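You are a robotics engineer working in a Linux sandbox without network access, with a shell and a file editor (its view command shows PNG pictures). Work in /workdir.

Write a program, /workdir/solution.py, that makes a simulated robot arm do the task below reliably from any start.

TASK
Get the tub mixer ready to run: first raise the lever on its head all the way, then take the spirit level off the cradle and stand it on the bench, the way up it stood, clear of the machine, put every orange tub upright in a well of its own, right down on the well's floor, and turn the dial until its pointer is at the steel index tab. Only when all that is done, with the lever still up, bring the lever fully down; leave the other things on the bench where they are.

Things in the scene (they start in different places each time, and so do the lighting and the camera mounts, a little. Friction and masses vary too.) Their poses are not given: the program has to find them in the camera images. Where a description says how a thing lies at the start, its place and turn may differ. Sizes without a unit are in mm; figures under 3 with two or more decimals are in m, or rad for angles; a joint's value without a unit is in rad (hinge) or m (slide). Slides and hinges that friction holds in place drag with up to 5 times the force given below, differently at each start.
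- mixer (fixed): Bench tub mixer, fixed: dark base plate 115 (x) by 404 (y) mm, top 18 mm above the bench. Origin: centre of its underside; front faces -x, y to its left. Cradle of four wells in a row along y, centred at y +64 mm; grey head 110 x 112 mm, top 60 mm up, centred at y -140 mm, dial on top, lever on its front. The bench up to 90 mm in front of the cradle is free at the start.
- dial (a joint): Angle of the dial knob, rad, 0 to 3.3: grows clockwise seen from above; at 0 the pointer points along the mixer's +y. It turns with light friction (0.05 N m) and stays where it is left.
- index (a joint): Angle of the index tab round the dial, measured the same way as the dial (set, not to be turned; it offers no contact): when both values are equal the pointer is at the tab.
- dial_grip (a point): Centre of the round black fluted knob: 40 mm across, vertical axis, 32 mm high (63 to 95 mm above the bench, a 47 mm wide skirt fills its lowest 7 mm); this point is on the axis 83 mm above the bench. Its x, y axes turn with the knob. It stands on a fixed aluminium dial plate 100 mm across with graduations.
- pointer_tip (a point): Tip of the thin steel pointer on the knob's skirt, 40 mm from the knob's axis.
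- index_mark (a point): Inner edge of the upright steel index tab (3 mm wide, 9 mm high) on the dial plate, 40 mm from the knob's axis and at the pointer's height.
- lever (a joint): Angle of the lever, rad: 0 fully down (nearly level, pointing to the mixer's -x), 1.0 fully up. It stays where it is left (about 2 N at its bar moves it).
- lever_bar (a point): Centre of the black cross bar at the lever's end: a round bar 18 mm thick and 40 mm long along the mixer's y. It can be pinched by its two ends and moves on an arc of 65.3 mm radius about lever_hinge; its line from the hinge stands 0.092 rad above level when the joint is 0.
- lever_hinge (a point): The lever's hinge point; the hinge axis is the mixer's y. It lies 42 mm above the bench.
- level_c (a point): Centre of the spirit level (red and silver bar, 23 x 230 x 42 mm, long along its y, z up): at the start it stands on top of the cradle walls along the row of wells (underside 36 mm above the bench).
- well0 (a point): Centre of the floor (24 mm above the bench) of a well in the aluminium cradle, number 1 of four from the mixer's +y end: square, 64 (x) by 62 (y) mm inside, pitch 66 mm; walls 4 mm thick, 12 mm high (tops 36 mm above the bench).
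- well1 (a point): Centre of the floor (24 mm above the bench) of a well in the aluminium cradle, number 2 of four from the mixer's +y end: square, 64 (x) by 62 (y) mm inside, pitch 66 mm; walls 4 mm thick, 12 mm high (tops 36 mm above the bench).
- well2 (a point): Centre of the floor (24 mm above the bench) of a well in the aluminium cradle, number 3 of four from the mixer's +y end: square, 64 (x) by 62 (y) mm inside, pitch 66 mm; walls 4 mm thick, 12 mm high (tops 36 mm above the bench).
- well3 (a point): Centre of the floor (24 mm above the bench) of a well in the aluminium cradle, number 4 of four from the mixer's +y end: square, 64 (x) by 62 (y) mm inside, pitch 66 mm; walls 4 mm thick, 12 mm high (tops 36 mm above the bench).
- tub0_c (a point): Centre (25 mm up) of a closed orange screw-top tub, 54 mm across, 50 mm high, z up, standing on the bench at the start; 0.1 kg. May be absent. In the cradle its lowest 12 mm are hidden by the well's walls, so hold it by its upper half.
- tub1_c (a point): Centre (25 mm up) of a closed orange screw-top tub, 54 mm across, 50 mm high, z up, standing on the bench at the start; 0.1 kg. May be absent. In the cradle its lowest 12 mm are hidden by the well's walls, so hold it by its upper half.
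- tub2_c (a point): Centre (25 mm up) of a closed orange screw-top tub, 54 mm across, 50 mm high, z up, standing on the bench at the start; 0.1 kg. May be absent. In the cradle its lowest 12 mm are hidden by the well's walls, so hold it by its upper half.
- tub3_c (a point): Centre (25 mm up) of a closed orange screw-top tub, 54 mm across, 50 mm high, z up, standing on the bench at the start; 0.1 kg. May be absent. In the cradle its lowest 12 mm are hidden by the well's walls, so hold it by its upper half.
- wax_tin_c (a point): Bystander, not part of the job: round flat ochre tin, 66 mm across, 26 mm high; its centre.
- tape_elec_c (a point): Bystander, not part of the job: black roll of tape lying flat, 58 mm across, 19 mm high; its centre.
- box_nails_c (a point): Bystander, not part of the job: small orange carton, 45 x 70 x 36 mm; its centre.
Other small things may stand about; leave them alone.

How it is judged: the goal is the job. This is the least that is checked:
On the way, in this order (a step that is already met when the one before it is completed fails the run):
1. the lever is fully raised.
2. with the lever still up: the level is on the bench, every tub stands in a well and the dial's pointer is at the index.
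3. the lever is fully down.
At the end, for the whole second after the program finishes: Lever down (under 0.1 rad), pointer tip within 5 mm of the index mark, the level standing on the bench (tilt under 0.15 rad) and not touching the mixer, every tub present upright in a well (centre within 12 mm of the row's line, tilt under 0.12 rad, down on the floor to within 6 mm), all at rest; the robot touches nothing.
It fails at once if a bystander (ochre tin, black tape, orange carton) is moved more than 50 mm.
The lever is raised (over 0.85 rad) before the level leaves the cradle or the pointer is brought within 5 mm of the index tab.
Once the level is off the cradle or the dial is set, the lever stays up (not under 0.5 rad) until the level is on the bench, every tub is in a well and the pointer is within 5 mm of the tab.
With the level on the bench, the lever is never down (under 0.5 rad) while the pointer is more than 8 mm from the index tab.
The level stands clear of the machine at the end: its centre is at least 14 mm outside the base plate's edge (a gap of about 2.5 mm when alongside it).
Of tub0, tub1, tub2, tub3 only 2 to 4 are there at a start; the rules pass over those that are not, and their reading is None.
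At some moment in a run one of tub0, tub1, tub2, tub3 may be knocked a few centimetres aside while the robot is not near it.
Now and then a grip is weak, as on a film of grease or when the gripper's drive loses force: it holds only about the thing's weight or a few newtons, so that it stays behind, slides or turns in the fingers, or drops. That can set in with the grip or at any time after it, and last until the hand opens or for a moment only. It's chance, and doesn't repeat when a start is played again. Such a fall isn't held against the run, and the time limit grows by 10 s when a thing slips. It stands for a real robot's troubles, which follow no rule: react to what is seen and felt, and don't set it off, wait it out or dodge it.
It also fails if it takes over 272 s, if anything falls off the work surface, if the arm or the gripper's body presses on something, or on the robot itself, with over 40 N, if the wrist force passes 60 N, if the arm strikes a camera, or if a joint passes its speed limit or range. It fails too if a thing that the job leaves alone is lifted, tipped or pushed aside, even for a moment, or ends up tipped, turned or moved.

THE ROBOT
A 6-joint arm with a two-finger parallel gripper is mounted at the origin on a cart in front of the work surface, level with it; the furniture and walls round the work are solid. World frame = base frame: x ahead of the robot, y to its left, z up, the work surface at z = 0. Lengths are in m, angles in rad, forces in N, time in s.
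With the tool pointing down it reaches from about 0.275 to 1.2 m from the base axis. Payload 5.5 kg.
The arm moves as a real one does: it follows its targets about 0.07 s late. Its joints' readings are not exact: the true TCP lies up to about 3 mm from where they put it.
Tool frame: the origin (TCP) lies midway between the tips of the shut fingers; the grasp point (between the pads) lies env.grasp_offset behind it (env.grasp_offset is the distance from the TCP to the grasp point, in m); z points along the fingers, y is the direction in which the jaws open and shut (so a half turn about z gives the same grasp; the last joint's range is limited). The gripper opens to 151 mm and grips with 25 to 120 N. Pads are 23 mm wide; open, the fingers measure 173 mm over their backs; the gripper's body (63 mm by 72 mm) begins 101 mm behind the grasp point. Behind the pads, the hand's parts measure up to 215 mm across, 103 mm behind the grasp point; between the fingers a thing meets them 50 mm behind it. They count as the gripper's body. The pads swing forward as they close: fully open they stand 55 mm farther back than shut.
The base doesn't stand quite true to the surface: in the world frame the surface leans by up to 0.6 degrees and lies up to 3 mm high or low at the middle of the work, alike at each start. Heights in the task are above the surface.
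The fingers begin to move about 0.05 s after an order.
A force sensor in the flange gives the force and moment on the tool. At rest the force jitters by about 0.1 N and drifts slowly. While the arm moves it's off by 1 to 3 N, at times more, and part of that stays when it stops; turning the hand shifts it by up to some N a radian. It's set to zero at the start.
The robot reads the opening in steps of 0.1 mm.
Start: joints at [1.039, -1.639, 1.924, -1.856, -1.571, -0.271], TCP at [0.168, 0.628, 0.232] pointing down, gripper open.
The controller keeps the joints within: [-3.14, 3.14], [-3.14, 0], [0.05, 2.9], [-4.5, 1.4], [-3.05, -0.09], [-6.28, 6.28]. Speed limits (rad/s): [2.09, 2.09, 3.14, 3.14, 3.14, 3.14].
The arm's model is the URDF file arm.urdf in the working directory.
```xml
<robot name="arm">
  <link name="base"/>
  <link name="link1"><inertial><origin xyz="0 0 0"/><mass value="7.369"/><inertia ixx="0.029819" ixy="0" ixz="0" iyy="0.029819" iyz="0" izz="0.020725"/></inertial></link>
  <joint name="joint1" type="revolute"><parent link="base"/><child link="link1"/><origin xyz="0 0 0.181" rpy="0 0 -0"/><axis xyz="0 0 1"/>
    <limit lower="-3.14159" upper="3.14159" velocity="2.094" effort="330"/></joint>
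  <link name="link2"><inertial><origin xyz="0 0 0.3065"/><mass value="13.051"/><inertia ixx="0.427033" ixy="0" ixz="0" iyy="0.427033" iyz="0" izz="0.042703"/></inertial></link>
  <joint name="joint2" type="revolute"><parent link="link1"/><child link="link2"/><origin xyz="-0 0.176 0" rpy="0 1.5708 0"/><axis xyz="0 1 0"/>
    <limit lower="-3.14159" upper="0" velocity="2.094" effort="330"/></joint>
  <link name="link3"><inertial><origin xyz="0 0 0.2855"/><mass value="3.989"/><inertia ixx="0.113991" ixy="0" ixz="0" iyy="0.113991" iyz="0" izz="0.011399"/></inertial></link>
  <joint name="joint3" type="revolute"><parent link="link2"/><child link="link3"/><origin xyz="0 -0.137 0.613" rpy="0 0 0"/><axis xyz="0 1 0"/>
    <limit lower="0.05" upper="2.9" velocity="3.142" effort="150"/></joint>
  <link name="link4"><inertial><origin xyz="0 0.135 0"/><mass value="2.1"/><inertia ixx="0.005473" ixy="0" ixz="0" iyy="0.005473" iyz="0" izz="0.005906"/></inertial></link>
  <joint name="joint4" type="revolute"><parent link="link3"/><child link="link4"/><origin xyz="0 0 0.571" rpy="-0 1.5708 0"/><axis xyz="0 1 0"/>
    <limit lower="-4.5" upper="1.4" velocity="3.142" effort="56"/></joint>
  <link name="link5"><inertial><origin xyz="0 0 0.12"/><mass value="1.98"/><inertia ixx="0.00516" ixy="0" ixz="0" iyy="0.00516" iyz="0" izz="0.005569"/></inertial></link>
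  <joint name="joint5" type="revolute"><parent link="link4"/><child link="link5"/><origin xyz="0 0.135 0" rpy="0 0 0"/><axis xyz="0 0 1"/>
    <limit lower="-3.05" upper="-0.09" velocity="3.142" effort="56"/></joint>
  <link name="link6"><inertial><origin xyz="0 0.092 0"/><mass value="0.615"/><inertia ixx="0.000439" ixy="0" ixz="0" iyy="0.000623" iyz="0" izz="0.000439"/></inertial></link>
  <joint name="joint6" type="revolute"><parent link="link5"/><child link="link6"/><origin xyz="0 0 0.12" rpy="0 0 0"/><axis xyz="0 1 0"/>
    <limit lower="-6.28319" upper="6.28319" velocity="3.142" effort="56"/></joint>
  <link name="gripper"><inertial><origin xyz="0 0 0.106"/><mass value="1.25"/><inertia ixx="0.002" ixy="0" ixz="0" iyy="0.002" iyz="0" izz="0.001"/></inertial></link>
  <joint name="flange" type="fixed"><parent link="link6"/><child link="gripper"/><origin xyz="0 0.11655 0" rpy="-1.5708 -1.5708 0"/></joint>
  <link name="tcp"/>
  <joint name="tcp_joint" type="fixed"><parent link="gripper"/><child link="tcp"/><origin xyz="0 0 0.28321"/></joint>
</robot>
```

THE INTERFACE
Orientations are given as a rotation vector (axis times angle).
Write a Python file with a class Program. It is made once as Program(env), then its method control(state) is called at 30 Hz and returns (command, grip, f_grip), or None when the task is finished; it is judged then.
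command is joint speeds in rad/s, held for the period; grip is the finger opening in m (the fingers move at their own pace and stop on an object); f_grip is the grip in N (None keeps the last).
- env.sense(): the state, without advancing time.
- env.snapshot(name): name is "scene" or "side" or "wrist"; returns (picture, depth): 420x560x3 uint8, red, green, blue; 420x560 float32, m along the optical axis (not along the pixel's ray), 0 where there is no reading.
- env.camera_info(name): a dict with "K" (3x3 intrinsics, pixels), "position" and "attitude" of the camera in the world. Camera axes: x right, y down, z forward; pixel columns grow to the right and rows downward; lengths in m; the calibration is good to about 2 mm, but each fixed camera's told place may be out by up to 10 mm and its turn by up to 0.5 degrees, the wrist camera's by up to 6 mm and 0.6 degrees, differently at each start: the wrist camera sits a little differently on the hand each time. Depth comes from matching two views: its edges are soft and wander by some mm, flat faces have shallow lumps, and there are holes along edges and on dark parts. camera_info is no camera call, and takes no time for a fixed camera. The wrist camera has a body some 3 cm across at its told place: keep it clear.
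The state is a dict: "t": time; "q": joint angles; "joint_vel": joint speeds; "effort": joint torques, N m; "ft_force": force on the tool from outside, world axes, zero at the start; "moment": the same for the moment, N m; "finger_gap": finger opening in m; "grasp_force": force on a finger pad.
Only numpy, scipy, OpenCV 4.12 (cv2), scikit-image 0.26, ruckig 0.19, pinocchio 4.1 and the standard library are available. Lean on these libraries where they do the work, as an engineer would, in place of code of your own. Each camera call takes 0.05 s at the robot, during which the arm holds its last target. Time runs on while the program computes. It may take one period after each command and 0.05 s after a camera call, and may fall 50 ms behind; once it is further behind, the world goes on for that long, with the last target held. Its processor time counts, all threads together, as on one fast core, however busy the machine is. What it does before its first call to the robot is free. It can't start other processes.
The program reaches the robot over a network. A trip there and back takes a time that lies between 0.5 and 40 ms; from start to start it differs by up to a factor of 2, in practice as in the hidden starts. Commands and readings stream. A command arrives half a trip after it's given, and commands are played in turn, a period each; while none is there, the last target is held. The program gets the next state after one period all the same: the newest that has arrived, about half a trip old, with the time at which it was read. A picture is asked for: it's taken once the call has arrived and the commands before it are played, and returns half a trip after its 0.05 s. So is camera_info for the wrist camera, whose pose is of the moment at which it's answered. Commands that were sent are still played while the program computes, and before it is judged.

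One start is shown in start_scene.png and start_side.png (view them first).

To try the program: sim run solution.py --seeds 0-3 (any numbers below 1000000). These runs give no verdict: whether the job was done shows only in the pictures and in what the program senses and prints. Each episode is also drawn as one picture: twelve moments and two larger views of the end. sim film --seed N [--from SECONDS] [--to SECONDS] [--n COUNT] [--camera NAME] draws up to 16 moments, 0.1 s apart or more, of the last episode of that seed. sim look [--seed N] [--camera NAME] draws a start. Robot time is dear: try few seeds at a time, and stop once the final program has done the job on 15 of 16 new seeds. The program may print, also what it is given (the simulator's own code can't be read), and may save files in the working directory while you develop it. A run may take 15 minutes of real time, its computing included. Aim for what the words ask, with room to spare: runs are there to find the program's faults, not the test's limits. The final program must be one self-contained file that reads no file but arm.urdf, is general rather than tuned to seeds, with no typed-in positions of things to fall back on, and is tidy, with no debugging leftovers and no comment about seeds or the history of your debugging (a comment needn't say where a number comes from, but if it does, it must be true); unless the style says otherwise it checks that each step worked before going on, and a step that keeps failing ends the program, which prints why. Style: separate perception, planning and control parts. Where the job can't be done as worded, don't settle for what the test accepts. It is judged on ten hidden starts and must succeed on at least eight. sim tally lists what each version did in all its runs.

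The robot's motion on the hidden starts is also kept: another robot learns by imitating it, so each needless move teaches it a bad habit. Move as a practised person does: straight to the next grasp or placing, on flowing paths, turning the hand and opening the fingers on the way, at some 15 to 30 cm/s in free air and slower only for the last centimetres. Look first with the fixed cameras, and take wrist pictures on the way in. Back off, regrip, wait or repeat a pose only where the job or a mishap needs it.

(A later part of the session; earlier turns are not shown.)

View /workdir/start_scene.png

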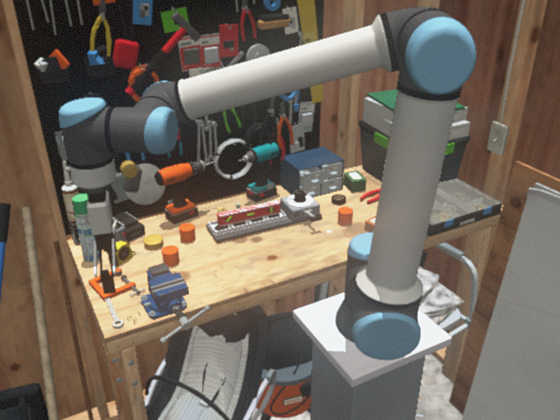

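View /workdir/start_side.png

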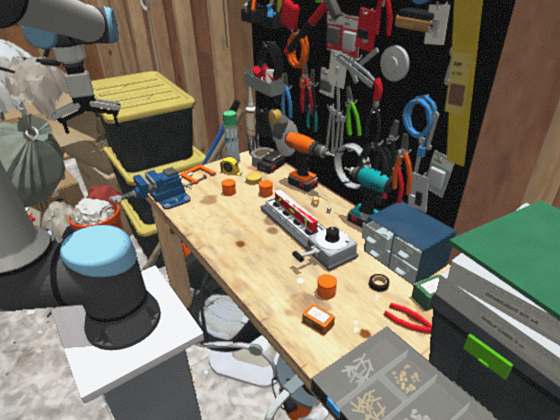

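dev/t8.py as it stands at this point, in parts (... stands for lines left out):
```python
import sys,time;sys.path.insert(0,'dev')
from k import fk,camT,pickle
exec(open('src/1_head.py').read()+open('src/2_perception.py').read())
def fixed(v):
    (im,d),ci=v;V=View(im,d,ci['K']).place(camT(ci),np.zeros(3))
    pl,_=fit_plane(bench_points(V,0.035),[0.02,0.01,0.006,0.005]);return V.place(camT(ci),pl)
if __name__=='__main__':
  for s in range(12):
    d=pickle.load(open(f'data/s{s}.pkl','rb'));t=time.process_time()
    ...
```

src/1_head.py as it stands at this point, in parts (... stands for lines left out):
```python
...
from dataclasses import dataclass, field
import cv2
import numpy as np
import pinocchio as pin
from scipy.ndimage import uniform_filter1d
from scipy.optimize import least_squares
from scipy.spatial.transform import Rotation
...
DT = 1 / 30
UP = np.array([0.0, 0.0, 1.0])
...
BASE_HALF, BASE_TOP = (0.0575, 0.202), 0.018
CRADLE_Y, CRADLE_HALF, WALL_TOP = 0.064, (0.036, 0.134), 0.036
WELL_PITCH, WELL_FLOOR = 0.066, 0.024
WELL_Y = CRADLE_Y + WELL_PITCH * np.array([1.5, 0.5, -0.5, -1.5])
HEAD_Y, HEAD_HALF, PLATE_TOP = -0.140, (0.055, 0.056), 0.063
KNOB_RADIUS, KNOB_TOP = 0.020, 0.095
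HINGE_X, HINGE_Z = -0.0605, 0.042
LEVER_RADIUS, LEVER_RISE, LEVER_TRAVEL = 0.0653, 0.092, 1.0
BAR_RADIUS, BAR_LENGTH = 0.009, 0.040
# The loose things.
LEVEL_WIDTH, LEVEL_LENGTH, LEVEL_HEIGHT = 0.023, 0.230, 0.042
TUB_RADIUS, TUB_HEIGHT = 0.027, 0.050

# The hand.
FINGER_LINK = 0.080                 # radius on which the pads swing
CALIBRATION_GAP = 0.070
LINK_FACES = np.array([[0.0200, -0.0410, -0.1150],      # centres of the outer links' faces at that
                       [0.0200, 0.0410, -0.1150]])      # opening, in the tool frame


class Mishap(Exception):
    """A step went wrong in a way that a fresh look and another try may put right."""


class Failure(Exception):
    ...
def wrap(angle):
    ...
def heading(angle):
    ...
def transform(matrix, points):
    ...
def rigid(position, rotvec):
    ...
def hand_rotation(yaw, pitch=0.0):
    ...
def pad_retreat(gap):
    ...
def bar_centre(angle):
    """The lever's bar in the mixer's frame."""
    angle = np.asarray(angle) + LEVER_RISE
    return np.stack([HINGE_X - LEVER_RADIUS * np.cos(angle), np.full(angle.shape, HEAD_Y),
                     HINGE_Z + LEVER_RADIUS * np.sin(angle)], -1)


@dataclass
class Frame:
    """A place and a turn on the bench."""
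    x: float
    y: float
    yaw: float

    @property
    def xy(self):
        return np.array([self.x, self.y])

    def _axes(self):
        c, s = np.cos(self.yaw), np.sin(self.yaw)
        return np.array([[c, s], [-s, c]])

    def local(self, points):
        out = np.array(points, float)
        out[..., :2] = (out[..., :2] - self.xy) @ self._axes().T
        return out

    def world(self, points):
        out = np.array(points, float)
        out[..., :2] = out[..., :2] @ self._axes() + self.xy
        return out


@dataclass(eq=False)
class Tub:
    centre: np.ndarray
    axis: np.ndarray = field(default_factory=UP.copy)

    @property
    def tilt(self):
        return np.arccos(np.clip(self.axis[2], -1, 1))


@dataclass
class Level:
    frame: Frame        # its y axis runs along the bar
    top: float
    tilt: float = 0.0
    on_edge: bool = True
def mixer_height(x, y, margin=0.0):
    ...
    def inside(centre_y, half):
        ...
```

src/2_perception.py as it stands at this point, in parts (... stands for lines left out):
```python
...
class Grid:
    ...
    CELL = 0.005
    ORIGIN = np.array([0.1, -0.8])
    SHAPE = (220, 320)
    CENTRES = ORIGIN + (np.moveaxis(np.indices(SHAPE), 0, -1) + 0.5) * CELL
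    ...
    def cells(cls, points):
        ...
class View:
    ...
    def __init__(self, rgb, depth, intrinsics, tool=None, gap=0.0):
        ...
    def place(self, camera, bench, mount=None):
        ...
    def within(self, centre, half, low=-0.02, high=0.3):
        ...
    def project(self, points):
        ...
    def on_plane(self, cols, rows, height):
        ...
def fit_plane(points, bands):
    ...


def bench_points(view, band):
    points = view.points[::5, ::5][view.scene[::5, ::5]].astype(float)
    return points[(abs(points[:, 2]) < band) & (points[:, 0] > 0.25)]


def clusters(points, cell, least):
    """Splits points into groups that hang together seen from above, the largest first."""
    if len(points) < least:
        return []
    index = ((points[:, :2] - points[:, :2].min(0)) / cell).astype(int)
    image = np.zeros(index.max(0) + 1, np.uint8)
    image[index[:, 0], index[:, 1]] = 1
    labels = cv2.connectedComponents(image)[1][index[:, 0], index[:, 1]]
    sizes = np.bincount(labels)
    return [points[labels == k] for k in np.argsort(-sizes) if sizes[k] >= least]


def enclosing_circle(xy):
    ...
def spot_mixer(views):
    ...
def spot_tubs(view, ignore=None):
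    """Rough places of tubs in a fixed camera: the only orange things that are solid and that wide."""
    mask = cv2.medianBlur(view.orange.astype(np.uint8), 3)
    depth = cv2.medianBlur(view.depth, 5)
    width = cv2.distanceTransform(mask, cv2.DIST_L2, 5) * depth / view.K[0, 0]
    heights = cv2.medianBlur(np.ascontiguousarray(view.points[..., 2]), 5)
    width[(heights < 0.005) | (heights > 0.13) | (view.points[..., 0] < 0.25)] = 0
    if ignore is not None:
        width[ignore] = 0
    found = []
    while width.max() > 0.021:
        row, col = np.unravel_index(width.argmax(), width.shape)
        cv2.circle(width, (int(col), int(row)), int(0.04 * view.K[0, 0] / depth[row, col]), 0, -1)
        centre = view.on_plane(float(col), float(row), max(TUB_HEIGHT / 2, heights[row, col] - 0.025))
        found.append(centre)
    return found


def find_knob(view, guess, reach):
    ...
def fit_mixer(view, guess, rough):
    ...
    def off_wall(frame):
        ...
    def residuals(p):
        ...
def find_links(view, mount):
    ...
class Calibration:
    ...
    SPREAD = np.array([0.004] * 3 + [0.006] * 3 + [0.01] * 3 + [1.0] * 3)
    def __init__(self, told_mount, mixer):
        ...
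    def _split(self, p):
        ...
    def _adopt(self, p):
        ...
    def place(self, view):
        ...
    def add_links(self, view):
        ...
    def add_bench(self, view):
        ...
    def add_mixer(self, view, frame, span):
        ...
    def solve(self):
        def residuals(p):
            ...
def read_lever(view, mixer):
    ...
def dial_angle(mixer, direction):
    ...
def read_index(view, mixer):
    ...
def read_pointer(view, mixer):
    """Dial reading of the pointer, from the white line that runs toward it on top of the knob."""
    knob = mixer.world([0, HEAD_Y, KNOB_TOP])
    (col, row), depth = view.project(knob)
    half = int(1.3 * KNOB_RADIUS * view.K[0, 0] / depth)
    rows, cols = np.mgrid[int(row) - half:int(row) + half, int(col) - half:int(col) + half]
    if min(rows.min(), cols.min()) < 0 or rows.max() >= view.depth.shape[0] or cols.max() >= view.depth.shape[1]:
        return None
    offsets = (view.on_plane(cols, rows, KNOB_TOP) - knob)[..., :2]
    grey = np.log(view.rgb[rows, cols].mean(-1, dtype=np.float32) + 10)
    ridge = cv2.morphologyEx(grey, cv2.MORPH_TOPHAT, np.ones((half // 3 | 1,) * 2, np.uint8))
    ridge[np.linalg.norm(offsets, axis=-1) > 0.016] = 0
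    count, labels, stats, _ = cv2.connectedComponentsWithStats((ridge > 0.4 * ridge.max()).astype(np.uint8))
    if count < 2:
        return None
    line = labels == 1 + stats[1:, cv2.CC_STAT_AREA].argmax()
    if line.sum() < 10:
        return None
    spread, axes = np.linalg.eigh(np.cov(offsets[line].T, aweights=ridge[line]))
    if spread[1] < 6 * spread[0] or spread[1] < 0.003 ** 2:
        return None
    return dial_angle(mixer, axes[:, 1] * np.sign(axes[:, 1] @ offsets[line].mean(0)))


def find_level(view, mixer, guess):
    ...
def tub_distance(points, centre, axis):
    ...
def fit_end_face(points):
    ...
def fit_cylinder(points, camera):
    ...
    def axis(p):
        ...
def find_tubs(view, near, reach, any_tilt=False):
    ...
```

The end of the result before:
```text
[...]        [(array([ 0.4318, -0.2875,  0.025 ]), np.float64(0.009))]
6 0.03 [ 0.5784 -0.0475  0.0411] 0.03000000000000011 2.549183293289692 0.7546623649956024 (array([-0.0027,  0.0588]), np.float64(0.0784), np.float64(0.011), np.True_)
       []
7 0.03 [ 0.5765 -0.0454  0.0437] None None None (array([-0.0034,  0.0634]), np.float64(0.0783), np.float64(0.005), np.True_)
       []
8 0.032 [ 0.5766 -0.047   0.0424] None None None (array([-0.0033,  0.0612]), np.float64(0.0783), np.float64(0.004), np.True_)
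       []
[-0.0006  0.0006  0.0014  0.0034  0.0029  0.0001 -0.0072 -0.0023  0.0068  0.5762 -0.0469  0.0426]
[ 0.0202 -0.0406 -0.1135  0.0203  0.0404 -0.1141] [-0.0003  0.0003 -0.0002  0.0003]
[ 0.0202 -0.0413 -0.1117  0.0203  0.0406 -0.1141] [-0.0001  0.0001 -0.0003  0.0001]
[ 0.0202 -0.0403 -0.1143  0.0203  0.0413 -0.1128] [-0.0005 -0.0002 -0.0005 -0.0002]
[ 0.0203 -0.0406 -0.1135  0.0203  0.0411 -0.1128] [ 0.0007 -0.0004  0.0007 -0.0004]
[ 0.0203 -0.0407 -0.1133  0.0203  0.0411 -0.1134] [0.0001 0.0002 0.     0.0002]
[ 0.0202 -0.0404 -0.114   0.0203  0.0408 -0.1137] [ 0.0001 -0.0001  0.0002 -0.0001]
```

```bash
cd /workdir; python - <<'E'
import re
p='src/1_head.py';s=open(p).read()
s=s.replace("[[0.0200, -0.0410, -0.1150],","[[0.0202, -0.0409, -0.1120],").replace("[0.0200, 0.0410, -0.1150]])","[0.0202, 0.0409, -0.1120]])")
s=s.replace("""    axis: np.ndarray = field(default_factory=UP.copy)
""","""    axis: np.ndarray = field(default_factory=UP.copy)
    rough: bool = False     # seen only from afar
""")
open(p,'w').write(s)
p='src/2_perception.py';s=open(p).read()
s=s.replace("""    if line.sum() < 10:
        return None
""","""    if line.sum() < 10 or abs(np.median(view.points[rows, cols, 2][line]) - KNOB_TOP) > 0.005:
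        return None
""")
s=s.replace('''        centre = view.on_plane(float(col), float(row), max(TUB_HEIGHT / 2, heights[row, col] - 0.025))
        found.append(centre)
    return found
''','''        height = max(TUB_HEIGHT / 2, heights[row, col] - TUB_HEIGHT / 2)
        found.append(Tub(view.on_plane(float(col), float(row), height), rough=True))
    return found


def spot_loose_tubs(views, mixer=None):
    """Tubs in the fixed cameras, the nearer camera first. Given the mixer, those in its wells are left out."""
    tubs = []
    for view in views:
        ignore = None
        if mixer is not None:
            corners = [[x, CRADLE_Y + y, z] for x in (-0.025, 0.025) for y in (-0.125, 0.125) for z in (0.03, 0.07)]
            outline = cv2.convexHull(view.project(mixer.world(corners))[0].astype(np.int32))
            ignore = cv2.fillConvexPoly(np.zeros(view.depth.shape, np.uint8), outline, 1) > 0
        unmatched = list(tubs)
        for tub in spot_tubs(view, ignore):
            twin = min(unmatched, key=tub.distance, default=None)
            if twin is not None and tub.distance(twin) < 0.06:
                twin.centre = (twin.centre + tub.centre) / 2
                unmatched.remove(twin)
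            else:
                tubs.append(tub)
    return tubs


def wells_seen_empty(views, mixer, wells):
    """Those of the wells where a fixed camera sees nothing orange although nothing stands in its way."""
    empty = set()
    for view in views:
        for well in wells:
            (col, row), depth = view.project(mixer.world([0, WELL_Y[well], WELL_FLOOR + 0.035]))
            patch = np.s_[max(int(row) - 3, 0):int(row) + 4, max(int(col) - 3, 0):int(col) + 4]
            if view.depth[patch].size and not view.orange[patch].any() and np.median(view.depth[patch]) > depth - 0.02:
                empty.add(well)
    return empty
''')
s=s.replace('''def clusters(points''','''def fixed_view(rgb, depth, info):
    """A fixed camera's picture, levelled on the bench as this camera sees it."""
    camera = rigid(info["position"], info["attitude"])
    view = View(rgb, depth, info["K"]).place(camera, np.zeros(3))
    return view.place(camera, fit_plane(bench_points(view, 0.035), [0.02, 0.01, 0.006, 0.005])[0])


def clusters(points''')
s+='''def well_of(tub, mixer):
    """The well in which a tub stands upright on the floor, or None."""
    x, y, z = mixer.local(tub.centre)
    well = int(abs(WELL_Y - y).argmin())
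    seated = (abs(x) < 0.009 and abs(y - WELL_Y[well]) < 0.008 and tub.tilt < 0.07
              and abs(z - WELL_FLOOR - TUB_HEIGHT / 2) < 0.004)
    return well if seated else None


class Scene:
    """What is known of the bench: the things of the job, and a height map of everything else."""

    def __init__(self, calibration):
        self.calibration = calibration
        self.clutter = np.zeros(Grid.SHAPE, np.float32)
        self.lever = 0.0
        self.index = self.pointer = None
        self.level = Level(Frame(*self.mixer.world([0, CRADLE_Y]), self.mixer.yaw), WALL_TOP + LEVEL_HEIGHT)
        self.loose = []         # tubs that are not in a well
        self.filled = set()     # wells that hold a tub
        self.tub_count = 0      # the most tubs that were ever accounted for from close by

    @property
    def mixer(self):
        return self.calibration.mixer

    def note_tubs(self, seen):
        """Takes in tubs seen from close by, each in place of the nearest one on record."""
        fresh = []
        for tub in seen:
            well = well_of(tub, self.mixer)
            if well is None:
                fresh.append(tub)
            elif well not in self.filled:
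                self.filled.add(well)
                self.loose = [old for old in self.loose if old.distance(tub) > 0.04]
        pairs = sorted(((new.distance(old), new, old) for new in fresh for old in self.loose), key=lambda p: p[0])
        paired = []
        for distance, new, old in pairs:
            if distance < 0.09 and new not in paired and old in self.loose:
                self.loose.remove(old)
                paired.append(new)
        self.loose += fresh

    def note_clutter(self, view, blank=None):
        """Updates the height map where a view sees it, leaving out the things of the job."""
        seen = view.scene if blank is None else view.scene & ~blank
        points = view.points[::2, ::2][seen[::2, ::2]] if view.tool is not None else view.points[seen]
        points = points[(points[:, 2] > -0.02) & (points[:, 2] < 0.45)]
        heights = np.full(Grid.SHAPE, -1, np.float32)
        np.maximum.at(heights, Grid.cells(points), points[:, 2])
        heights[(heights > -1) & (heights < 0.005)] = 0
        heights[[0, -1]] = heights[:, [0, -1]] = -1
        # A tall thing may reach out of the picture, so it is not lowered to what shows of it.
        update = (heights > self.clutter) | ((heights >= 0) & ((self.clutter < 0.12) | (heights == 0)))
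        self.clutter[update] = heights[update]
        margin = 0.02 if view.tool is None else 0.008
        self.clutter[(self._job_heights(margin, self.loose, True, 0.0) > 0) & (self.clutter < 0.13)] = 0

    def _job_heights(self, margin, tubs, with_level, lever):
        heights = np.zeros(Grid.SHAPE, np.float32)

        def window(centre, half):
            (i0, i1), (j0, j1) = Grid.cells(np.array([centre[:2] - half, centre[:2] + half]))
            return heights[i0:i1 + 1, j0:j1 + 1], Grid.CENTRES[i0:i1 + 1, j0:j1 + 1]

        patch, cells = window(self.mixer.xy, 0.25)
        x, y = np.moveaxis(self.mixer.local(cells), -1, 0)
        bar = bar_centre(lever)
        arm = (x > bar[0] - BAR_RADIUS - margin) & (x < HINGE_X + 0.01) & (abs(y - HEAD_Y) < BAR_LENGTH / 2 + margin)
        patch[:] = np.maximum(mixer_height(x, y, margin), arm * (bar[2] + BAR_RADIUS))
        if with_level:
            level = self.level
            patch, cells = window(level.frame.xy, 0.15)
            x, y = np.moveaxis(level.frame.local(cells), -1, 0)
            width = LEVEL_WIDTH if level.on_edge else LEVEL_HEIGHT
            over = (abs(x) < width / 2 + margin) & (abs(y) < LEVEL_LENGTH / 2 + margin)
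            np.maximum(patch, over * level.top, out=patch, casting="unsafe")
        for tub in tubs:
            radius = TUB_RADIUS + margin + (0.008 if tub.rough or tub.tilt > 0.2 else 0)
            patch, cells = window(tub.centre, radius + Grid.CELL)
            over = np.linalg.norm(cells - tub.centre[:2], axis=-1) < radius
            np.maximum(patch, over * (tub.centre[2] + tub.half_height), out=patch, casting="unsafe")
        return heights

    def heights(self, without=None):
        """Height map of all that the hand must keep off, leaving out one tub or the level."""
        seated = [Tub(self.mixer.world([0, WELL_Y[well], WELL_FLOOR + TUB_HEIGHT / 2])) for well in self.filled]
        tubs = [tub for tub in self.loose if tub is not without] + seated
        return np.maximum(self.clutter, self._job_heights(0.0, tubs, without is not self.level, self.lever))


'''
open(p,'w').write(s)
p='src/1_head.py';s=open(p).read()
s=s.replace('''        return np.arccos(np.clip(self.axis[2], -1, 1))
''','''        return np.arccos(np.clip(self.axis[2], -1, 1))

    @property
    def half_height(self):
        return TUB_HEIGHT / 2 * abs(np.cos(self.tilt)) + TUB_RADIUS * np.sin(self.tilt)

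    def distance(self, other):
        return np.linalg.norm(self.centre[:2] - other.centre[:2])
''')
open(p,'w').write(s)
E
cat > src/3_planning.py <<'E'
# ========================================================================================== planning

FREE_SPEED, NEAR_SPEED, CREEP_SPEED = 0.28, 0.10, 0.02
ACCELERATION = 0.9
METRIC = np.array([1, 1, 1, 0.17, 0.35])        # path length per unit of each pose coordinate
HEADROOM = 0.015
PLACING_SLACK = 0.004                           # a touch is felt for this far to either side of where it is due

TUB_GAP, LEVEL_GAP, BAR_GAP, KNOB_GAP = 0.076, 0.048, CALIBRATION_GAP, 0.060


def slab(xs, ys, z, step=0.007):
    """Points over a rectangle of the tool frame."""
    x, y = np.meshgrid(*(np.linspace(a, b, int(np.ceil(abs(b - a) / step)) + 1) for a, b in (xs, ys)))
    return np.c_[x.ravel(), y.ravel(), np.full(x.size, z)]


def hand_outline(gap):
    """Points on the underside of the hand, its camera and the wrist, in the tool frame."""
    inner, tip = gap / 2, -pad_retreat(gap)
    finger = np.r_[slab((-0.0115, 0.0115), (inner, inner + 0.011), tip),
                   slab((-0.016, 0.016), (inner, inner + 0.020), tip - 0.040, 0.011),
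                   slab((-0.021, 0.021), (inner + 0.010, inner + 0.032), tip - 0.060, 0.011)]
    return np.r_[finger, finger * [1, -1, 1], slab((-0.032, 0.032), (-0.04, 0.04), -0.115, 0.02),
                 slab((0.04, 0.115), (-0.035, 0.025), -0.195, 0.02), slab((-0.055, 0.055), (-0.055, 0.055), -0.26, 0.028),
                 slab((-0.07, 0.07), (-0.07, 0.07), -0.34, 0.035)]


def tub_outline(centre):
    """Points under a tub whose centre is given in the tool frame."""
    disc = slab((-TUB_RADIUS, TUB_RADIUS), (-TUB_RADIUS, TUB_RADIUS), TUB_HEIGHT / 2, 0.009)
    return centre + disc[np.hypot(disc[:, 0], disc[:, 1]) < TUB_RADIUS + 0.002]


class Clearance:
    """Tells how low the hand, with what it holds, may go over a height map."""

    def __init__(self, heights, gap, load=None):
        self.outline = hand_outline(gap) if load is None else np.r_[hand_outline(gap), load]
        self.grown = {0: heights}

    def floor(self, poses, margin=0.010):
        """Lowest TCP height for each pose, keeping a sideways margin."""
        cells = round(margin / Grid.CELL)
        if cells not in self.grown:
            disc = cv2.getStructuringElement(cv2.MORPH_ELLIPSE, (2 * cells + 1,) * 2)
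            self.grown[cells] = cv2.dilate(self.grown[0], disc)
        poses = np.atleast_2d(poses)
        points = self.outline @ np.array([hand_rotation(*pose[3:]).T for pose in poses])
        under = self.grown[cells][Grid.cells(points[..., :2] + poses[:, None, :2])]
        return (under - points[..., 2]).max(1)

    def room(self, poses):
        """Sideways room at each pose, up to 25 mm; negative where the hand does not fit."""
        poses = np.atleast_2d(poses)
        fits = [self.floor(poses, cells * Grid.CELL) < poses[:, 2] - 0.003 for cells in range(6)]
        return (np.sum(fits, 0) - 1) * Grid.CELL


def raised(pose, height):
    return pose + [0, 0, height, 0, 0]


def nearest_yaw(yaw, reference):
    return reference + wrap(yaw - reference)


def arch(start, goal, rise, fall):
    """A path that leaves upward by `rise` and arrives downward by `fall`, its corners rounded."""
    a, b = raised(start, rise)[:3], raised(goal, fall)[:3]
    reach = (b - a) * min(0.5, 0.08 / max(np.linalg.norm(b - a), 1e-6))
    t = np.linspace(0, 1, 12)[:, None]

    def corner(p, q, r):
        return (1 - t) ** 2 * p + 2 * t * (1 - t) * q + t ** 2 * r

    xyz = np.r_[corner(start[:3], a, a + reach), np.linspace(a + reach, b - reach, 26)[1:-1], corner(b - reach, b, goal[:3])]
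    along = np.r_[0, np.cumsum(np.linalg.norm(np.diff(xyz, axis=0), axis=1) + 1e-7)]
    share = along / along[-1]
    share = np.clip(share - 0.1 * np.sin(2 * np.pi * share), 0, 1)
    return np.c_[xyz, start[3:] + share[:, None] * (goal[3:] - start[3:])]


def plan_route(clearance, start, goal):
    """The lowest flowing path between two poses that keeps clear: straight up and down only where it must be."""
    floors = clearance.floor([start, goal]) + HEADROOM
    out, into = raised(start, max(floors[0] - start[2], 0)), raised(goal, max(floors[1] - goal[2], 0))
    bend = min(0.025, 0.3 * np.linalg.norm((goal - start)[:2]))
    steps = np.array([0, 0.015, 0.03, 0.05, 0.075, 0.1, 0.14, 0.2])
    rises = steps + (bend if out[2] > start[2] else 0)
    falls = steps + (bend if into[2] > goal[2] else 0)
    for rise, fall in sorted(((r, f) for r in rises for f in falls), key=lambda p: max(out[2] + p[0], into[2] + p[1]) + sum(p)):
        path = arch(out, into, rise, fall)
        if (path[:, 2] > clearance.floor(path) + HEADROOM - 0.005).all():
            return np.r_[[start], path, [goal]]
    raise Failure("no clear path for the hand")


def schedule(path, speed=FREE_SPEED, slow=()):
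    """Poses along a path, one per period. `slow` holds (distance from the end, speed from there on) pairs."""
    along = np.r_[0, np.cumsum(np.linalg.norm(np.diff(path, axis=0) * METRIC, axis=1) + 1e-9)]
    s = np.linspace(0, along[-1], max(int(along[-1] / 0.002), 4) + 1)
    step = s[1]
    dense = np.array([np.interp(s, along, column) for column in path.T]).T
    smooth = uniform_filter1d(np.gradient(dense * METRIC, step, axis=0), 7, axis=0, mode="nearest")
    curvature = np.linalg.norm(np.gradient(smooth, step, axis=0), axis=1)
    limit = np.minimum(speed, np.sqrt(1.3 * ACCELERATION / np.maximum(curvature, 1e-6)))
    for distance, cap in slow:
        limit[s >= s[-1] - distance] = np.minimum(limit[s >= s[-1] - distance], cap)
    limit[[0, -1]] = 0
    gain = 2 * ACCELERATION * s
    squared = np.minimum(np.minimum.accumulate(limit ** 2 - gain) + gain,
                         np.minimum.accumulate((limit ** 2 + gain)[::-1])[::-1] - gain)
    v = np.sqrt(np.maximum(squared, 0))
    times = np.r_[0, np.cumsum(2 * step / (v[1:] + v[:-1] + 1e-9))]
    ticks = np.arange(-1, np.ceil(times[-1] / DT) + 3) * DT
    poses = np.array([np.interp(ticks, times, column) for column in dense.T]).T
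    return uniform_filter1d(poses, 4, axis=0, mode="nearest")[1:]


def lever_grasp(mixer, angle, yaw, grasp_offset):
    return np.r_[mixer.world(bar_centre(angle)) - (grasp_offset - pad_retreat(BAR_LENGTH)) * UP, yaw, 0]


def knob_grasp(mixer, yaw):
    """The finger tips stay above the pointer and the tab."""
    return np.r_[mixer.world([0, HEAD_Y, KNOB_TOP - 0.019 - pad_retreat(2 * KNOB_RADIUS)]), yaw, 0]


def level_grasp(level, yaw_near):
    yaw = yaw_near + wrap(2 * (level.frame.yaw + np.pi / 2 - yaw_near)) / 2
    return np.r_[level.frame.xy, level.top - 0.025, yaw, 0]


def level_outline(drop):
    return slab((-LEVEL_LENGTH / 2, LEVEL_LENGTH / 2), (-LEVEL_WIDTH / 2, LEVEL_WIDTH / 2), drop, 0.008)


def level_spot(scene, yaw_near):
    """Hand pose that stands the level on free bench in front of the cradle."""
    clearance = Clearance(scene.heights(without=scene.level), LEVEL_GAP, level_outline(LEVEL_HEIGHT - 0.025))
    shifts = np.array([(x, y) for x in np.arange(-0.095, -0.2, -0.005) for y in (0, 0.015, -0.015, 0.03)])
    poses = np.array([level_grasp(Level(Frame(*scene.mixer.world([x, CRADLE_Y + y]), scene.mixer.yaw), LEVEL_HEIGHT),
                                  yaw_near) for x, y in shifts])
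    room = clearance.room(poses + [0, 0, 0.0035, 0, 0])
    best = np.argmax(np.minimum(room, 0.015) - 0.2 * np.linalg.norm(shifts - shifts[0], axis=1))
    if room[best] < 0:
        raise Failure("no free bench for the level")
    return poses[best]


def tub_grasp(scene, tub, yaw_near):
    """Hand pose and opening to take a tub by its upper half, with room for the fingers and little turning."""
    if tub.tilt < 0.12:
        turns = [(yaw_near + turn, 0.0) for turn in np.arange(-1.6, 1.61, 0.1)]
    else:
        lean, pitch = np.arctan2(tub.axis[1], tub.axis[0]), min(tub.tilt, np.pi / 4)
        turns = [(nearest_yaw(lean, yaw_near), -pitch), (nearest_yaw(lean + np.pi, yaw_near), pitch)]
    depth = pad_retreat(2 * TUB_RADIUS) + (0.008 if tub.tilt > 1.0 else 0)
    poses = np.array([np.r_[tub.centre + depth * hand_rotation(*turn)[:, 2], turn] for turn in turns])
    heights = scene.heights(without=tub)
    options = []
    for gap, price in ((TUB_GAP, 0.0), (TUB_GAP - 0.01, 0.006)):
        room = Clearance(heights, gap).room(poses)
        worth = np.minimum(room, 0.015) - 0.006 * abs(poses[:, 3] - yaw_near) - price
        options.append((worth.max(), room[worth.argmax()], poses[worth.argmax()], gap))
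    _, room, pose, gap = max(options, key=lambda option: option[0])
    return pose, gap, room


def choose_tub(scene, pose):
    """The nearest tub that the fingers have room for; one that lies on the mixer goes first."""
    def effort(tub):
        hemmed_in = tub_grasp(scene, tub, pose[3])[2] < 0.005
        return np.linalg.norm(tub.centre[:2] - pose[:2]) + hemmed_in - 2 * (tub.centre[2] > TUB_HEIGHT - 0.01)
    return min(scene.loose, key=effort)


def choose_well(scene, tub):
    """A free well, so chosen that no tub need be carried over a filled one."""
    free = [well for well in range(len(WELL_Y)) if well not in scene.filled]
    if not free:
        raise Failure("no well is free for a tub")
    mixer = scene.mixer
    place = mixer.local(tub.centre)[1]
    if abs(place - CRADLE_Y) < CRADLE_HALF[1]:
        return min(free, key=lambda well: abs(WELL_Y[well] - place))
    side = np.sign(place - CRADLE_Y)
    followers = sum(np.sign(mixer.local(other.centre)[1] - CRADLE_Y) == side for other in scene.loose if other is not tub)
    return free[::int(side)][min(followers, len(free) - 1)]


def placing_pose(held, floor, yaw):
    """Hand pose that stands a tub, given in the tool frame, on a point; the hand pitches to undo the tub's tilt."""
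    pitch = np.arctan2(held.axis[0], -held.axis[2])
    pitch = 0.0 if abs(pitch) < 0.05 else np.clip(pitch, -0.85, 0.85)
    rotation = hand_rotation(yaw, pitch)
    height = Tub(held.centre, rotation @ held.axis).half_height
    return np.r_[floor + height * UP - rotation @ held.centre, yaw, pitch]


E
cat > src/4_control.py <<'E'
# =========================================================================================== control

class Arm:
    """Turns hand poses into joint speeds. Its motions are generators that yield one command per period."""
    JOINT_LOW = np.array([-3.14, -3.14, 0.05, -4.5, -3.05, -6.28])
    JOINT_HIGH = np.array([3.14, 0, 2.9, 1.4, -0.09, 6.28])
    JOINT_SPEED = 0.85 * np.array([2.09, 2.09, 3.14, 3.14, 3.14, 3.14])
    BUMP_FORCE = 22.0
    GIVE_FORCE, GIVE_RATE = 4.0, 0.00015        # yielding sets in at this force; m/s per N above it

    def __init__(self, state):
        self.model = pin.buildModelFromUrdf("arm.urdf")
        self.data = self.model.createData()
        self.tcp = self.model.getFrameId("tcp")
        self.state = state
        self.q = np.array(state["q"], float)
        tool = self.forward(self.q)
        self.target = np.r_[tool[:3, 3], np.arctan2(tool[1, 0], tool[0, 0]), 0.0]
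        self.velocity = np.zeros(5)
        self.bench = np.zeros(3)
        self.gap, self.grip_force = state["finger_gap"], 35.0

    def forward(self, q):
        pin.framesForwardKinematics(self.model, self.data, np.asarray(q, float))
        return self.data.oMf[self.tcp].homogeneous.copy()

    def _over_bench(self, pose, sign):
        return raised(pose, sign * (pose[:2] @ self.bench[:2] + self.bench[2]))

    @property
    def pose(self):
        """Where the hand has been sent."""
        return self._over_bench(self.target, -1)

    @property
    def measured(self):
        """Where the hand was last read to be."""
        return self._over_bench(np.r_[self.forward(self.state["q"])[:3, 3], self.target[3:]], -1)

    @property
    def force(self):
        return np.asarray(self.state["ft_force"])

    def step(self, pose):
        """The joint speeds that bring the hand to a pose in one period."""
        target = self._over_bench(pose, 1)
        rotation, q = hand_rotation(*target[3:]), self.q.copy()
        for _ in range(2):
            tool = self.forward(q)
            error = np.r_[target[:3] - tool[:3, 3], pin.log3(rotation @ tool[:3, :3].T)]
            q += np.linalg.solve(pin.computeFrameJacobian(self.model, self.data, q, self.tcp, pin.LOCAL_WORLD_ALIGNED), error)
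        if (q < self.JOINT_LOW).any() or (q > self.JOINT_HIGH).any():
            raise Failure("a pose is out of the arm's range")
        speeds = (q - self.q) / DT
        speeds /= max(1.0, (abs(speeds) / self.JOINT_SPEED).max())
        self.q += speeds * DT
        self.velocity, self.target = (target - self.target) / DT, target
        return speeds

    def hold(self, periods):
        for _ in range(periods):
            yield self.step(self.pose)

    def brake(self):
        velocity = self.velocity
        for share in (0.8, 0.6, 0.4, 0.2):
            yield self.step(self.pose + share * velocity * DT)

    def _give(self, zero, axes):
        """A step with the force along the given axes, so that a held part of the mixer is not strained."""
        force = axes @ (self.force - zero)
        return np.r_[(force - np.clip(force, -self.GIVE_FORCE, self.GIVE_FORCE)) @ axes * self.GIVE_RATE * DT, 0, 0]

    def follow(self, poses, until=None, holding=None, give=None, zero=None):
        """Runs through timed poses; True if `until` stopped it. `holding` is the width of what is held."""
        zero = self.force if zero is None else zero
        offset = np.zeros(5)
        for pose in poses:
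            if until is not None and until():
                yield self.step(self.measured)
                return True
            if np.linalg.norm(self.force - zero) > self.BUMP_FORCE + (10 if give is not None else 0):
                yield self.step(self.measured)
                raise Mishap("the hand met something")
            if holding is not None and self.state["finger_gap"] < holding - 0.007:
                yield from self.brake()
                raise Mishap("the grip was lost")
            if give is not None:
                offset += self._give(zero, give)
            yield self.step(pose + offset)
        return False

    def touch_down(self, path, holding):
        """Lowers what is held along a path until it is borne; the path ends where that is due."""
        due = path[-1]
        zero = self.force
        poses = schedule(np.r_[path, [raised(due, -PLACING_SLACK)]],
                         slow=[(0.03, NEAR_SPEED), (1.7 * PLACING_SLACK, CREEP_SPEED)])

        def borne():
            return self.force[2] - zero[2] > (3.5 if self.pose[2] < due[2] + PLACING_SLACK else 8.0)

        return (yield from self.follow(poses, borne, holding))

    def grip(self, width, give=None):
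        """Shuts the fingers on a thing of a known width."""
        zero, gaps = self.force, []
        opening, self.gap = self.gap, 0.0
        while len(gaps) < 7 or (gaps[-3] - gaps[-1] > 0.0003 and len(gaps) < 40):
            yield self.step(self.pose + (0 if give is None else self._give(zero, give)))
            gaps.append(self.state["finger_gap"])
        if abs(gaps[-1] - width) > 0.006:
            yield from self.release(opening)
            raise Mishap(f"the fingers shut to {gaps[-1] * 1000:.0f} mm instead of {width * 1000:.0f} mm")

    def release(self, gap):
        self.gap = gap
        for _ in range(30):
            yield self.step(self.pose)
            if self.state["finger_gap"] > gap - 0.008:
                return


E
cat > src/5_job.py <<'E'
# ============================================================================================== job

class Program:
    TRIES = 4

    def __init__(self, env):
        self.env = env
        self.arm = Arm(env.sense())
        self.calibration = self.scene = self.wrist_K = None
        self.side_yaw = None        # the hand's yaw with its jaws across the cradle
        self.steps = self.job()

    def control(self, state):
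        self.arm.state = state
        try:
            return next(self.steps), self.arm.gap, self.arm.grip_force
        except StopIteration:
            return None
        except Failure as failure:
            print(f"Stopped: {failure}.")
            return None

    def job(self):
        self.survey()
        yield from self.persist("find the mixer", self.inspect_mixer)
        yield from self.persist("raise the lever", lambda: self.swing_lever(LEVER_TRAVEL))
        yield from self.persist("stand the level on the bench", self.move_level)
        yield from self.load_tubs()
        yield from self.persist("set the dial", self.set_dial)
        yield from self.persist("account for every tub", self.check_tubs)
        yield from self.persist("lower the lever", lambda: self.swing_lever(0.0))
        yield from self.arm.follow(schedule(np.array([self.arm.pose, raised(self.arm.pose, 0.06)])))
        print("The mixer is ready.")

    def persist(self, aim, step):
        """Runs a step, again after a mishap, and gives up when it keeps failing."""
        for _ in range(self.TRIES):
            try:
                return (yield from step())
            except Mishap as mishap:
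                print(f"Trying to {aim}: {mishap}.")
        raise Failure(f"could not {aim} in {self.TRIES} tries")

    # ------------------------------------------------------------------------------------- looking

    def fixed_views(self):
        return [fixed_view(*self.env.snapshot(name), self.env.camera_info(name)) for name in ("side", "scene")]

    def wrist_view(self):
        rgb, depth = self.env.snapshot("wrist")
        state = self.env.sense()
        return self.calibration.place(View(rgb, depth, self.wrist_K, self.arm.forward(self.arm.q), state["finger_gap"]))

    def look(self):
        """A wrist picture at the end of a move, once the arm has caught up with its target."""
        yield from self.arm.hold(1)
        return self.wrist_view()

    def survey(self):
        """Rough places of everything from the fixed cameras, before the arm moves."""
        views = self.fixed_views()
        info = self.env.camera_info("wrist")
        self.wrist_K = info["K"]
        told_mount = np.linalg.inv(self.arm.forward(self.arm.q)) @ rigid(info["position"], info["attitude"])
        self.calibration = Calibration(told_mount, spot_mixer(views))
        self.calibration.add_bench(self.wrist_view())
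        self.scene = Scene(self.calibration)
        self.scene.loose = spot_loose_tubs(views)
        for view in views[::-1]:
            own_hand = view.within(self.arm.pose, 0.16, self.arm.pose[2] - 0.02, 1.0)
            self.scene.note_clutter(view, own_hand | (view.points[..., 0] < 0.25))

    def calibrate(self, view, rough=False):
        """Refines the calibration with a view of the mixer; False if the mixer does not show in it."""
        self.calibration.add_bench(view)
        if rough:
            self.calibration.solve()
            self.calibration.place(view)
        fit = fit_mixer(view, self.scene.mixer, rough)
        if fit is not None:
            self.calibration.add_mixer(view, *fit)
        self.calibration.solve()
        self.calibration.place(view)
        self.arm.bench = self.calibration.bench
        return fit is not None

    # -------------------------------------------------------------------------------------- moving

    def travel(self, goal, gap, without=None):
        """Takes the empty hand to a pose, setting the fingers once it is clear of what it let go."""
        arm = self.arm
        start = arm.pose
        clearance = Clearance(self.scene.heights(without), gap)
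        close_by = clearance.floor(goal)[0] + HEADROOM > goal[2]
        poses = schedule(plan_route(clearance, start, goal), slow=[(0.015, NEAR_SPEED)] * int(close_by))
        clear = np.argmax(poses[:, 2] >= min(clearance.floor(start)[0], poses[:, 2].max()))
        yield from arm.follow(poses[:clear])
        arm.gap = gap
        yield from arm.follow(poses[clear:])

    def hover(self, pose, gap, height):
        """Goes to a height over a pose, or higher if things stand in the way, and takes a picture."""
        pose = np.r_[pose[:2], height, pose[3], 0]
        pose[2] = max(height, Clearance(self.scene.heights(), gap).floor(pose)[0] + HEADROOM + 0.001)
        yield from self.travel(pose, gap)
        return (yield from self.look())

    # --------------------------------------------------------------------------------------- steps

    def inspect_mixer(self):
        """On the way to the lever: measures the mixer and all that is on it."""
        scene = self.scene
        over = np.r_[scene.mixer.world([-0.075, -0.06, 0]), scene.mixer.yaw, 0]
        view = yield from self.hover(over, CALIBRATION_GAP, 0.19)
        self.calibration.add_links(view)
        if not self.calibrate(view, rough=True):
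            raise Mishap("the mixer does not show where the fixed cameras put it")
        mixer = scene.mixer
        lever = read_lever(view, mixer)
        scene.index, scene.pointer = read_index(view, mixer), read_pointer(view, mixer)
        level = find_level(view, mixer, Frame(*mixer.world([0, CRADLE_Y]), mixer.yaw))
        if any(reading is None for reading in (lever, scene.index, scene.pointer, level)):
            raise Mishap("the lever, the dial or the level could not be read")
        scene.lever, scene.level = lever, level
        self.side_yaw = mixer.yaw + np.pi / 2
        scene.note_tubs(find_tubs(view, mixer.xy, 0.6))
        scene.note_clutter(view)

    def swing_lever(self, goal):
        """Pinches the bar by its ends and moves it along its arc until the stop is felt."""
        arm, scene, mixer = self.arm, self.scene, self.scene.mixer
        offset = self.env.grasp_offset
        yield from self.travel(lever_grasp(mixer, scene.lever, mixer.yaw, offset), BAR_GAP)
        across = np.array([np.r_[heading(mixer.yaw + np.pi / 2), 0]])
        zero = arm.force
        try:
            yield from arm.grip(BAR_LENGTH, give=across)
            way = np.sign(goal - scene.lever)
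            angles = np.linspace(scene.lever, goal + 0.06 * way, 40)
            path = np.array([lever_grasp(mixer, angle, mixer.yaw, offset) for angle in angles])
            path += arm.pose - path[0]
            onward = (path[-1] - path[-4])[:3] / np.linalg.norm((path[-1] - path[-4])[:3])
            drags = []

            def at_stop():
                left = (path[-1] - arm.pose)[:3] @ onward
                drag = (zero - arm.force) @ onward
                if left > 0.007:
                    drags.append(drag)
                return left <= 0.007 and drag > max(drags[-8:], default=5.0) + 4.0

            poses = schedule(path, NEAR_SPEED, slow=[(0.008, CREEP_SPEED)])
            yield from arm.follow(poses, at_stop, BAR_LENGTH, across, zero)
        except Mishap as mishap:
            print(f"At the lever: {mishap}.")
        yield from arm.release(BAR_GAP)
        lever = read_lever(self.wrist_view(), mixer)
        if lever is None:
            over = np.r_[mixer.world([-0.1, HEAD_Y, 0]), mixer.yaw, 0]
            lever = read_lever((yield from self.hover(over, BAR_GAP, 0.15)), mixer)
        if lever is None:
            raise Mishap("the lever's bar is out of sight")
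        scene.lever = lever
        if abs(lever - goal) > 0.06:
            raise Mishap(f"the lever stands at {lever:.2f} rad")

    def level_is_placed(self):
        level, mixer = self.scene.level, self.scene.mixer
        ends = mixer.local(level.frame.world([[0, y] for y in np.linspace(-0.5, 0.5, 12) * LEVEL_LENGTH]))
        return (level.on_edge and level.tilt < 0.06 and abs(level.top - LEVEL_HEIGHT) < 0.005
                and not mixer_height(*ends.T, LEVEL_WIDTH / 2 + 0.008).any())

    def note_level(self, view, guess):
        level = find_level(view, self.scene.mixer, guess)
        if level is None:
            raise Mishap("the level is out of sight")
        self.scene.level = level
        return level

    def move_level(self):
        arm, scene = self.arm, self.scene
        view = yield from self.hover(level_grasp(scene.level, self.side_yaw), LEVEL_GAP, 0.125)
        self.calibrate(view)
        level = self.note_level(view, scene.level.frame)
        scene.note_tubs(find_tubs(view, scene.mixer.xy, 0.6))
        scene.note_clutter(view)
        if self.level_is_placed():
            return
        if not level.on_edge:
            raise Failure("the level lies on its side, where the fingers cannot stand it up")
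        grasp, spot = level_grasp(level, self.side_yaw), level_spot(scene, self.side_yaw)
        yield from self.travel(grasp, LEVEL_GAP)
        yield from arm.grip(LEVEL_WIDTH)
        try:
            yield from arm.follow(schedule(np.array([grasp, raised(grasp, 0.012)])), holding=LEVEL_WIDTH)
            lifted = find_level((yield from self.look()), scene.mixer, level.frame)
            if lifted is None or lifted.top < level.top + 0.008 or lifted.tilt > level.tilt + 0.04:
                yield from arm.touch_down(np.array([arm.pose, grasp]), LEVEL_WIDTH)
                raise Mishap("the level did not come up with the hand")
            drop = arm.pose[2] - (lifted.top - LEVEL_HEIGHT)
            spot[2] = drop
            clearance = Clearance(scene.heights(without=level), LEVEL_WIDTH, level_outline(drop - 0.004))
            yield from arm.touch_down(plan_route(clearance, arm.pose, spot), LEVEL_WIDTH)
        finally:
            arm.gap = LEVEL_GAP
            scene.level.frame = Frame(*arm.pose[:2], arm.pose[3] - np.pi / 2)
        yield from arm.release(LEVEL_GAP)
        self.note_level(self.wrist_view(), scene.level.frame)
        if not self.level_is_placed():
            raise Mishap("the level does not stand clear on the bench")

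    def load_tubs(self):
        for _ in range(3 * len(WELL_Y)):
            if not self.scene.loose:
                return
            yield from self.persist("put a tub in a well", self.load_tub)
        raise Failure("the tubs do not stay in their wells")

    def recount_tubs(self):
        """Brings the record of the tubs up to date from the fixed cameras."""
        scene, views = self.scene, self.fixed_views()
        for well in wells_seen_empty(views, scene.mixer, scene.filled):
            scene.filled.remove(well)
        for tub in spot_loose_tubs(views, scene.mixer):
            if all(tub.distance(known) > 0.045 for known in scene.loose):
                scene.loose.append(tub)

    def close_in_on_tub(self):
        """Looks down on the next tub and returns it as it now stands, or None if it needs no handling."""
        scene = self.scene
        wanted = choose_tub(scene, np.r_[self.arm.pose[:3], self.side_yaw])
        grasp, gap, _ = tub_grasp(scene, Tub(wanted.centre) if False else wanted, self.side_yaw)
        view = yield from self.hover(np.r_[wanted.centre, grasp[3]], gap, wanted.centre[2] + 0.085)
        wells = len(scene.filled)
        scene.loose.remove(wanted)
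        seen = find_tubs(view, wanted.centre, 0.2, any_tilt=True)
        others = [tub for tub in seen if all(tub.distance(known) > 0.04 for known in scene.loose)]
        tub = next((tub for tub in others if well_of(tub, scene.mixer) is None), None)
        scene.note_tubs([other for other in seen if other is not tub])
        if tub is None:
            if len(scene.filled) > wells:
                return None
            self.recount_tubs()
            raise Mishap("the tub is not where it was")
        scene.loose.append(tub)
        scene.tub_count = max(scene.tub_count, len(scene.filled) + 1)
        scene.note_clutter(view)
        return tub

    def load_tub(self):
        arm, scene = self.arm, self.scene
        if not scene.loose:
            return
        tub = yield from self.close_in_on_tub()
        if tub is None:
            return
        grasp, gap, room = tub_grasp(scene, tub, arm.pose[3])
        if room < 0:
            raise Mishap("the fingers have no room round the tub")
        yield from self.travel(grasp, gap)
        yield from arm.grip(2 * TUB_RADIUS)
        well = choose_well(scene, tub)
        rotation = hand_rotation(*grasp[3:])
        held = Tub((tub.centre - grasp[:3]) @ rotation, tub.axis @ rotation)
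        try:
            yield from self.set_tub_down(tub, held, well)
        except Mishap:
            if arm.pose[2] > grasp[2] + 0.045 or np.linalg.norm((arm.pose - grasp)[:2]) > 0.02:
                tub.centre, tub.axis, tub.rough = np.r_[arm.pose[:2], TUB_HEIGHT / 2], UP, True
            yield from arm.release(TUB_GAP)
            raise
        yield from arm.release(TUB_GAP)
        tub.centre, tub.axis = scene.mixer.world([0, WELL_Y[well], WELL_FLOOR + TUB_HEIGHT / 2]), UP
        scene.note_tubs(find_tubs(self.wrist_view(), tub.centre, 0.02))
        if well not in scene.filled:
            raise Mishap("the tub is not seen standing on the well's floor")

    def held_tub(self, view):
        """The tub between the fingers, in the tool frame."""
        pose = self.arm.pose
        seen = [tub for tub in find_tubs(view, pose, 0.03, any_tilt=True) if np.linalg.norm(tub.centre - pose[:3]) < 0.04]
        if not seen:
            return None
        rotation = hand_rotation(*pose[3:])
        return Tub((seen[0].centre - pose[:3]) @ rotation, seen[0].axis @ rotation)

    def set_tub_down(self, tub, held, well):
        """Carries the held tub to a well, looks how it sits in the fingers, and lowers it to the floor."""
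        arm, scene = self.arm, self.scene
        width = 2 * TUB_RADIUS
        floor = scene.mixer.world([0, WELL_Y[well], WELL_FLOOR])
        yaw = nearest_yaw(self.side_yaw, arm.pose[3])
        heights = scene.heights(without=tub)
        clearance = Clearance(heights, width, tub_outline(held.centre))
        over = raised(placing_pose(held, floor, yaw), WALL_TOP - WELL_FLOOR + 0.022)
        yield from arm.follow(schedule(plan_route(clearance, arm.pose, over)), holding=width)
        for _ in range(self.TRIES):
            held = self.held_tub((yield from self.look())) or held
            seat = placing_pose(held, floor, yaw)
            over = raised(seat, WALL_TOP - WELL_FLOOR + 0.008)
            yield from arm.touch_down(np.r_[arch(arm.pose, over, 0, 0.004), [seat]], width)
            if arm.pose[2] < seat[2] + 0.005:
                return
            now = self.held_tub((yield from self.look()))
            if now is not None and arm.pose[2] < placing_pose(now, floor, yaw)[2] + 0.005:
                return
            yield from arm.follow(schedule(np.array([arm.pose, raised(arm.pose, 0.02)])), holding=width)
        raise Failure("a tub does not go down into its well")

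    def set_dial(self):
        """Turns the knob by what the pointer is off, so that the hand ends up facing the lever."""
        arm, scene, mixer = self.arm, self.scene, self.scene.mixer
        level_axes = np.eye(3)[:2]
        yield from self.travel(knob_grasp(mixer, mixer.yaw + scene.index - scene.pointer), KNOB_GAP)
        zero = arm.force
        yield from arm.grip(2 * KNOB_RADIUS, give=level_axes)
        try:
            for _ in range(3):
                turn = scene.index - scene.pointer
                path = np.array([arm.pose, arm.pose - [0, 0, 0, turn, 0]])
                yield from arm.follow(schedule(path, 0.22), holding=2 * KNOB_RADIUS, give=level_axes, zero=zero)
                pointer = read_pointer((yield from self.look()), mixer)
                scene.pointer = scene.index if pointer is None else pointer
                if pointer is None or not 0.04 < abs(pointer - scene.index) < min(0.3, abs(turn) / 2):
                    break
        except Mishap as mishap:
            print(f"At the dial: {mishap}.")
        yield from arm.release(KNOB_GAP)
        pointer = read_pointer(self.wrist_view(), mixer)
        if pointer is None:
            over = np.r_[mixer.world([-0.05, HEAD_Y, 0]), mixer.yaw, 0]
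            pointer = read_pointer((yield from self.hover(over, KNOB_GAP, 0.15)), mixer)
        if pointer is None:
            raise Mishap("the pointer is out of sight")
        scene.pointer = pointer
        if abs(pointer - scene.index) > 0.06:
            raise Mishap(f"the pointer is {abs(pointer - scene.index):.2f} rad off the tab")

    def check_tubs(self):
        """Makes sure that no tub is left outside the wells, and fetches any that is."""
        scene = self.scene
        self.recount_tubs()
        if not scene.loose and len(scene.filled) >= scene.tub_count:
            return
        if not scene.loose:
            over = np.r_[scene.mixer.world([-0.06, 0.02, 0]), scene.mixer.yaw, 0]
            view = yield from self.hover(over, TUB_GAP, 0.22)
            scene.note_tubs(find_tubs(view, scene.mixer.xy, 0.6, any_tilt=True))
        yield from self.load_tubs()
        raise Mishap("a tub was unaccounted for")
E
cat > dev/wrap.py <<'E'

import pickle as _pk, time as _tm
_Base=Program
class _Env:
    def __init__(s,env,o): s.e=env;s.o=o;s.grasp_offset=env.grasp_offset
    def sense(s): return s.e.sense()
    def camera_info(s,n): return s.e.camera_info(n)
    def snapshot(s,n):
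        r=s.e.snapshot(n);st=s.e.sense()
        s.o.pics.append(dict(n=n,rgb=r[0],d=r[1],st=st,q=s.o.arm.q.copy(),ci=None if n=='wrist' else s.e.camera_info(n),est=None if s.o.calibration is None else s.o.calibration.estimate.copy(),ph=s.o.phase()))
        return r
class Program(_Base):
    def __init__(s,env):
        s.pics=[];s.log=[];s.ev=[];s.key="%d"%abs(env.camera_info('scene')['position'][0]*1e7)
        super().__init__(_Env(env,s))
    def phase(s):
        import sys
        f=sys._getframe();o=[]
        while f: o.append(f.f_code.co_name);f=f.f_back
        return '/'.join(n for n in o[::-1] if n in dir(_Base) and n not in('control','job','persist'))
    def control(s,st):
        try: r=super().control(st)
        except Exception:
            import traceback;traceback.print_exc(file=__import__('sys').stdout);r=None
        g=s.steps;o=[]
        while g is not None and hasattr(g,'gi_code'): o.append(g.gi_code.co_name);g=g.gi_yieldfrom
        s.log.append((st,s.arm.pose,s.arm.measured,s.arm.gap,'/'.join(n for n in o if n not in('job','persist','load_tubs'))))
        if r is None:
            print('KEY',s.key)
            _pk.dump(dict(pics=s.pics,log=s.log,K=s.wrist_K,told=s.calibration.told_mount,est=s.calibration.estimate,clutter=s.scene.clutter,index=s.scene.index,pointer=s.scene.pointer,lever=s.scene.lever),open(f'/workdir/data/r_{s.key}.pkl','wb'))
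            print('est',s.calibration.estimate.round(4).tolist(),'links',s.calibration.links is not None,'filled',s.scene.filled,'index',s.scene.index,s.scene.pointer,'lever',s.scene.lever)
        return r
E
cat > dev/go.sh <<'E'
#!/bin/bash
cd /workdir; cat src/*.py > solution.py; cat solution.py dev/wrap.py $2 > dev/traced.py
sim run dev/traced.py --seeds $1 > dev/o.txt; grep -v -e KEY -e printed: -e drawn dev/o.txt | sed 's/(forces smoothed.*limit)//'; grep drawn dev/o.txt | tail -1
python - <<'P'
import re,os
t=open('dev/o.txt').read()
for b in re.split(r'(?m)^seed ',t)[1:]:
    k=re.search(r'KEY (\d+)',b)
    if k: os.rename(f'data/r_{k[1]}.pkl',f'data/r{re.match(r"\d+",b)[0]}.pkl')
P
E
chmod +x dev/go.sh; dev/go.sh 0
```

```text
seed 0: ran (42.14 s, 0.33 s of it while the program computed)
  peaks : {'wrist_N': 31.84, 'joint_speed': 0.44}
    At the lever: the hand met something.
    The mixer is ready.
    est [-0.0033, -0.003, 0.0001, 0.0024, 0.0069, 0.003, -0.0073, -0.0027, 0.0061, 0.6344, 0.0314, -0.2397] links True filled {0, 1, 2, 3} index 2.194699720610255 2.1969344282761822 lever -0.009999999999999926
1 run
seed 0 drawn, picture: /workdir/pics/film_19_0.png
```

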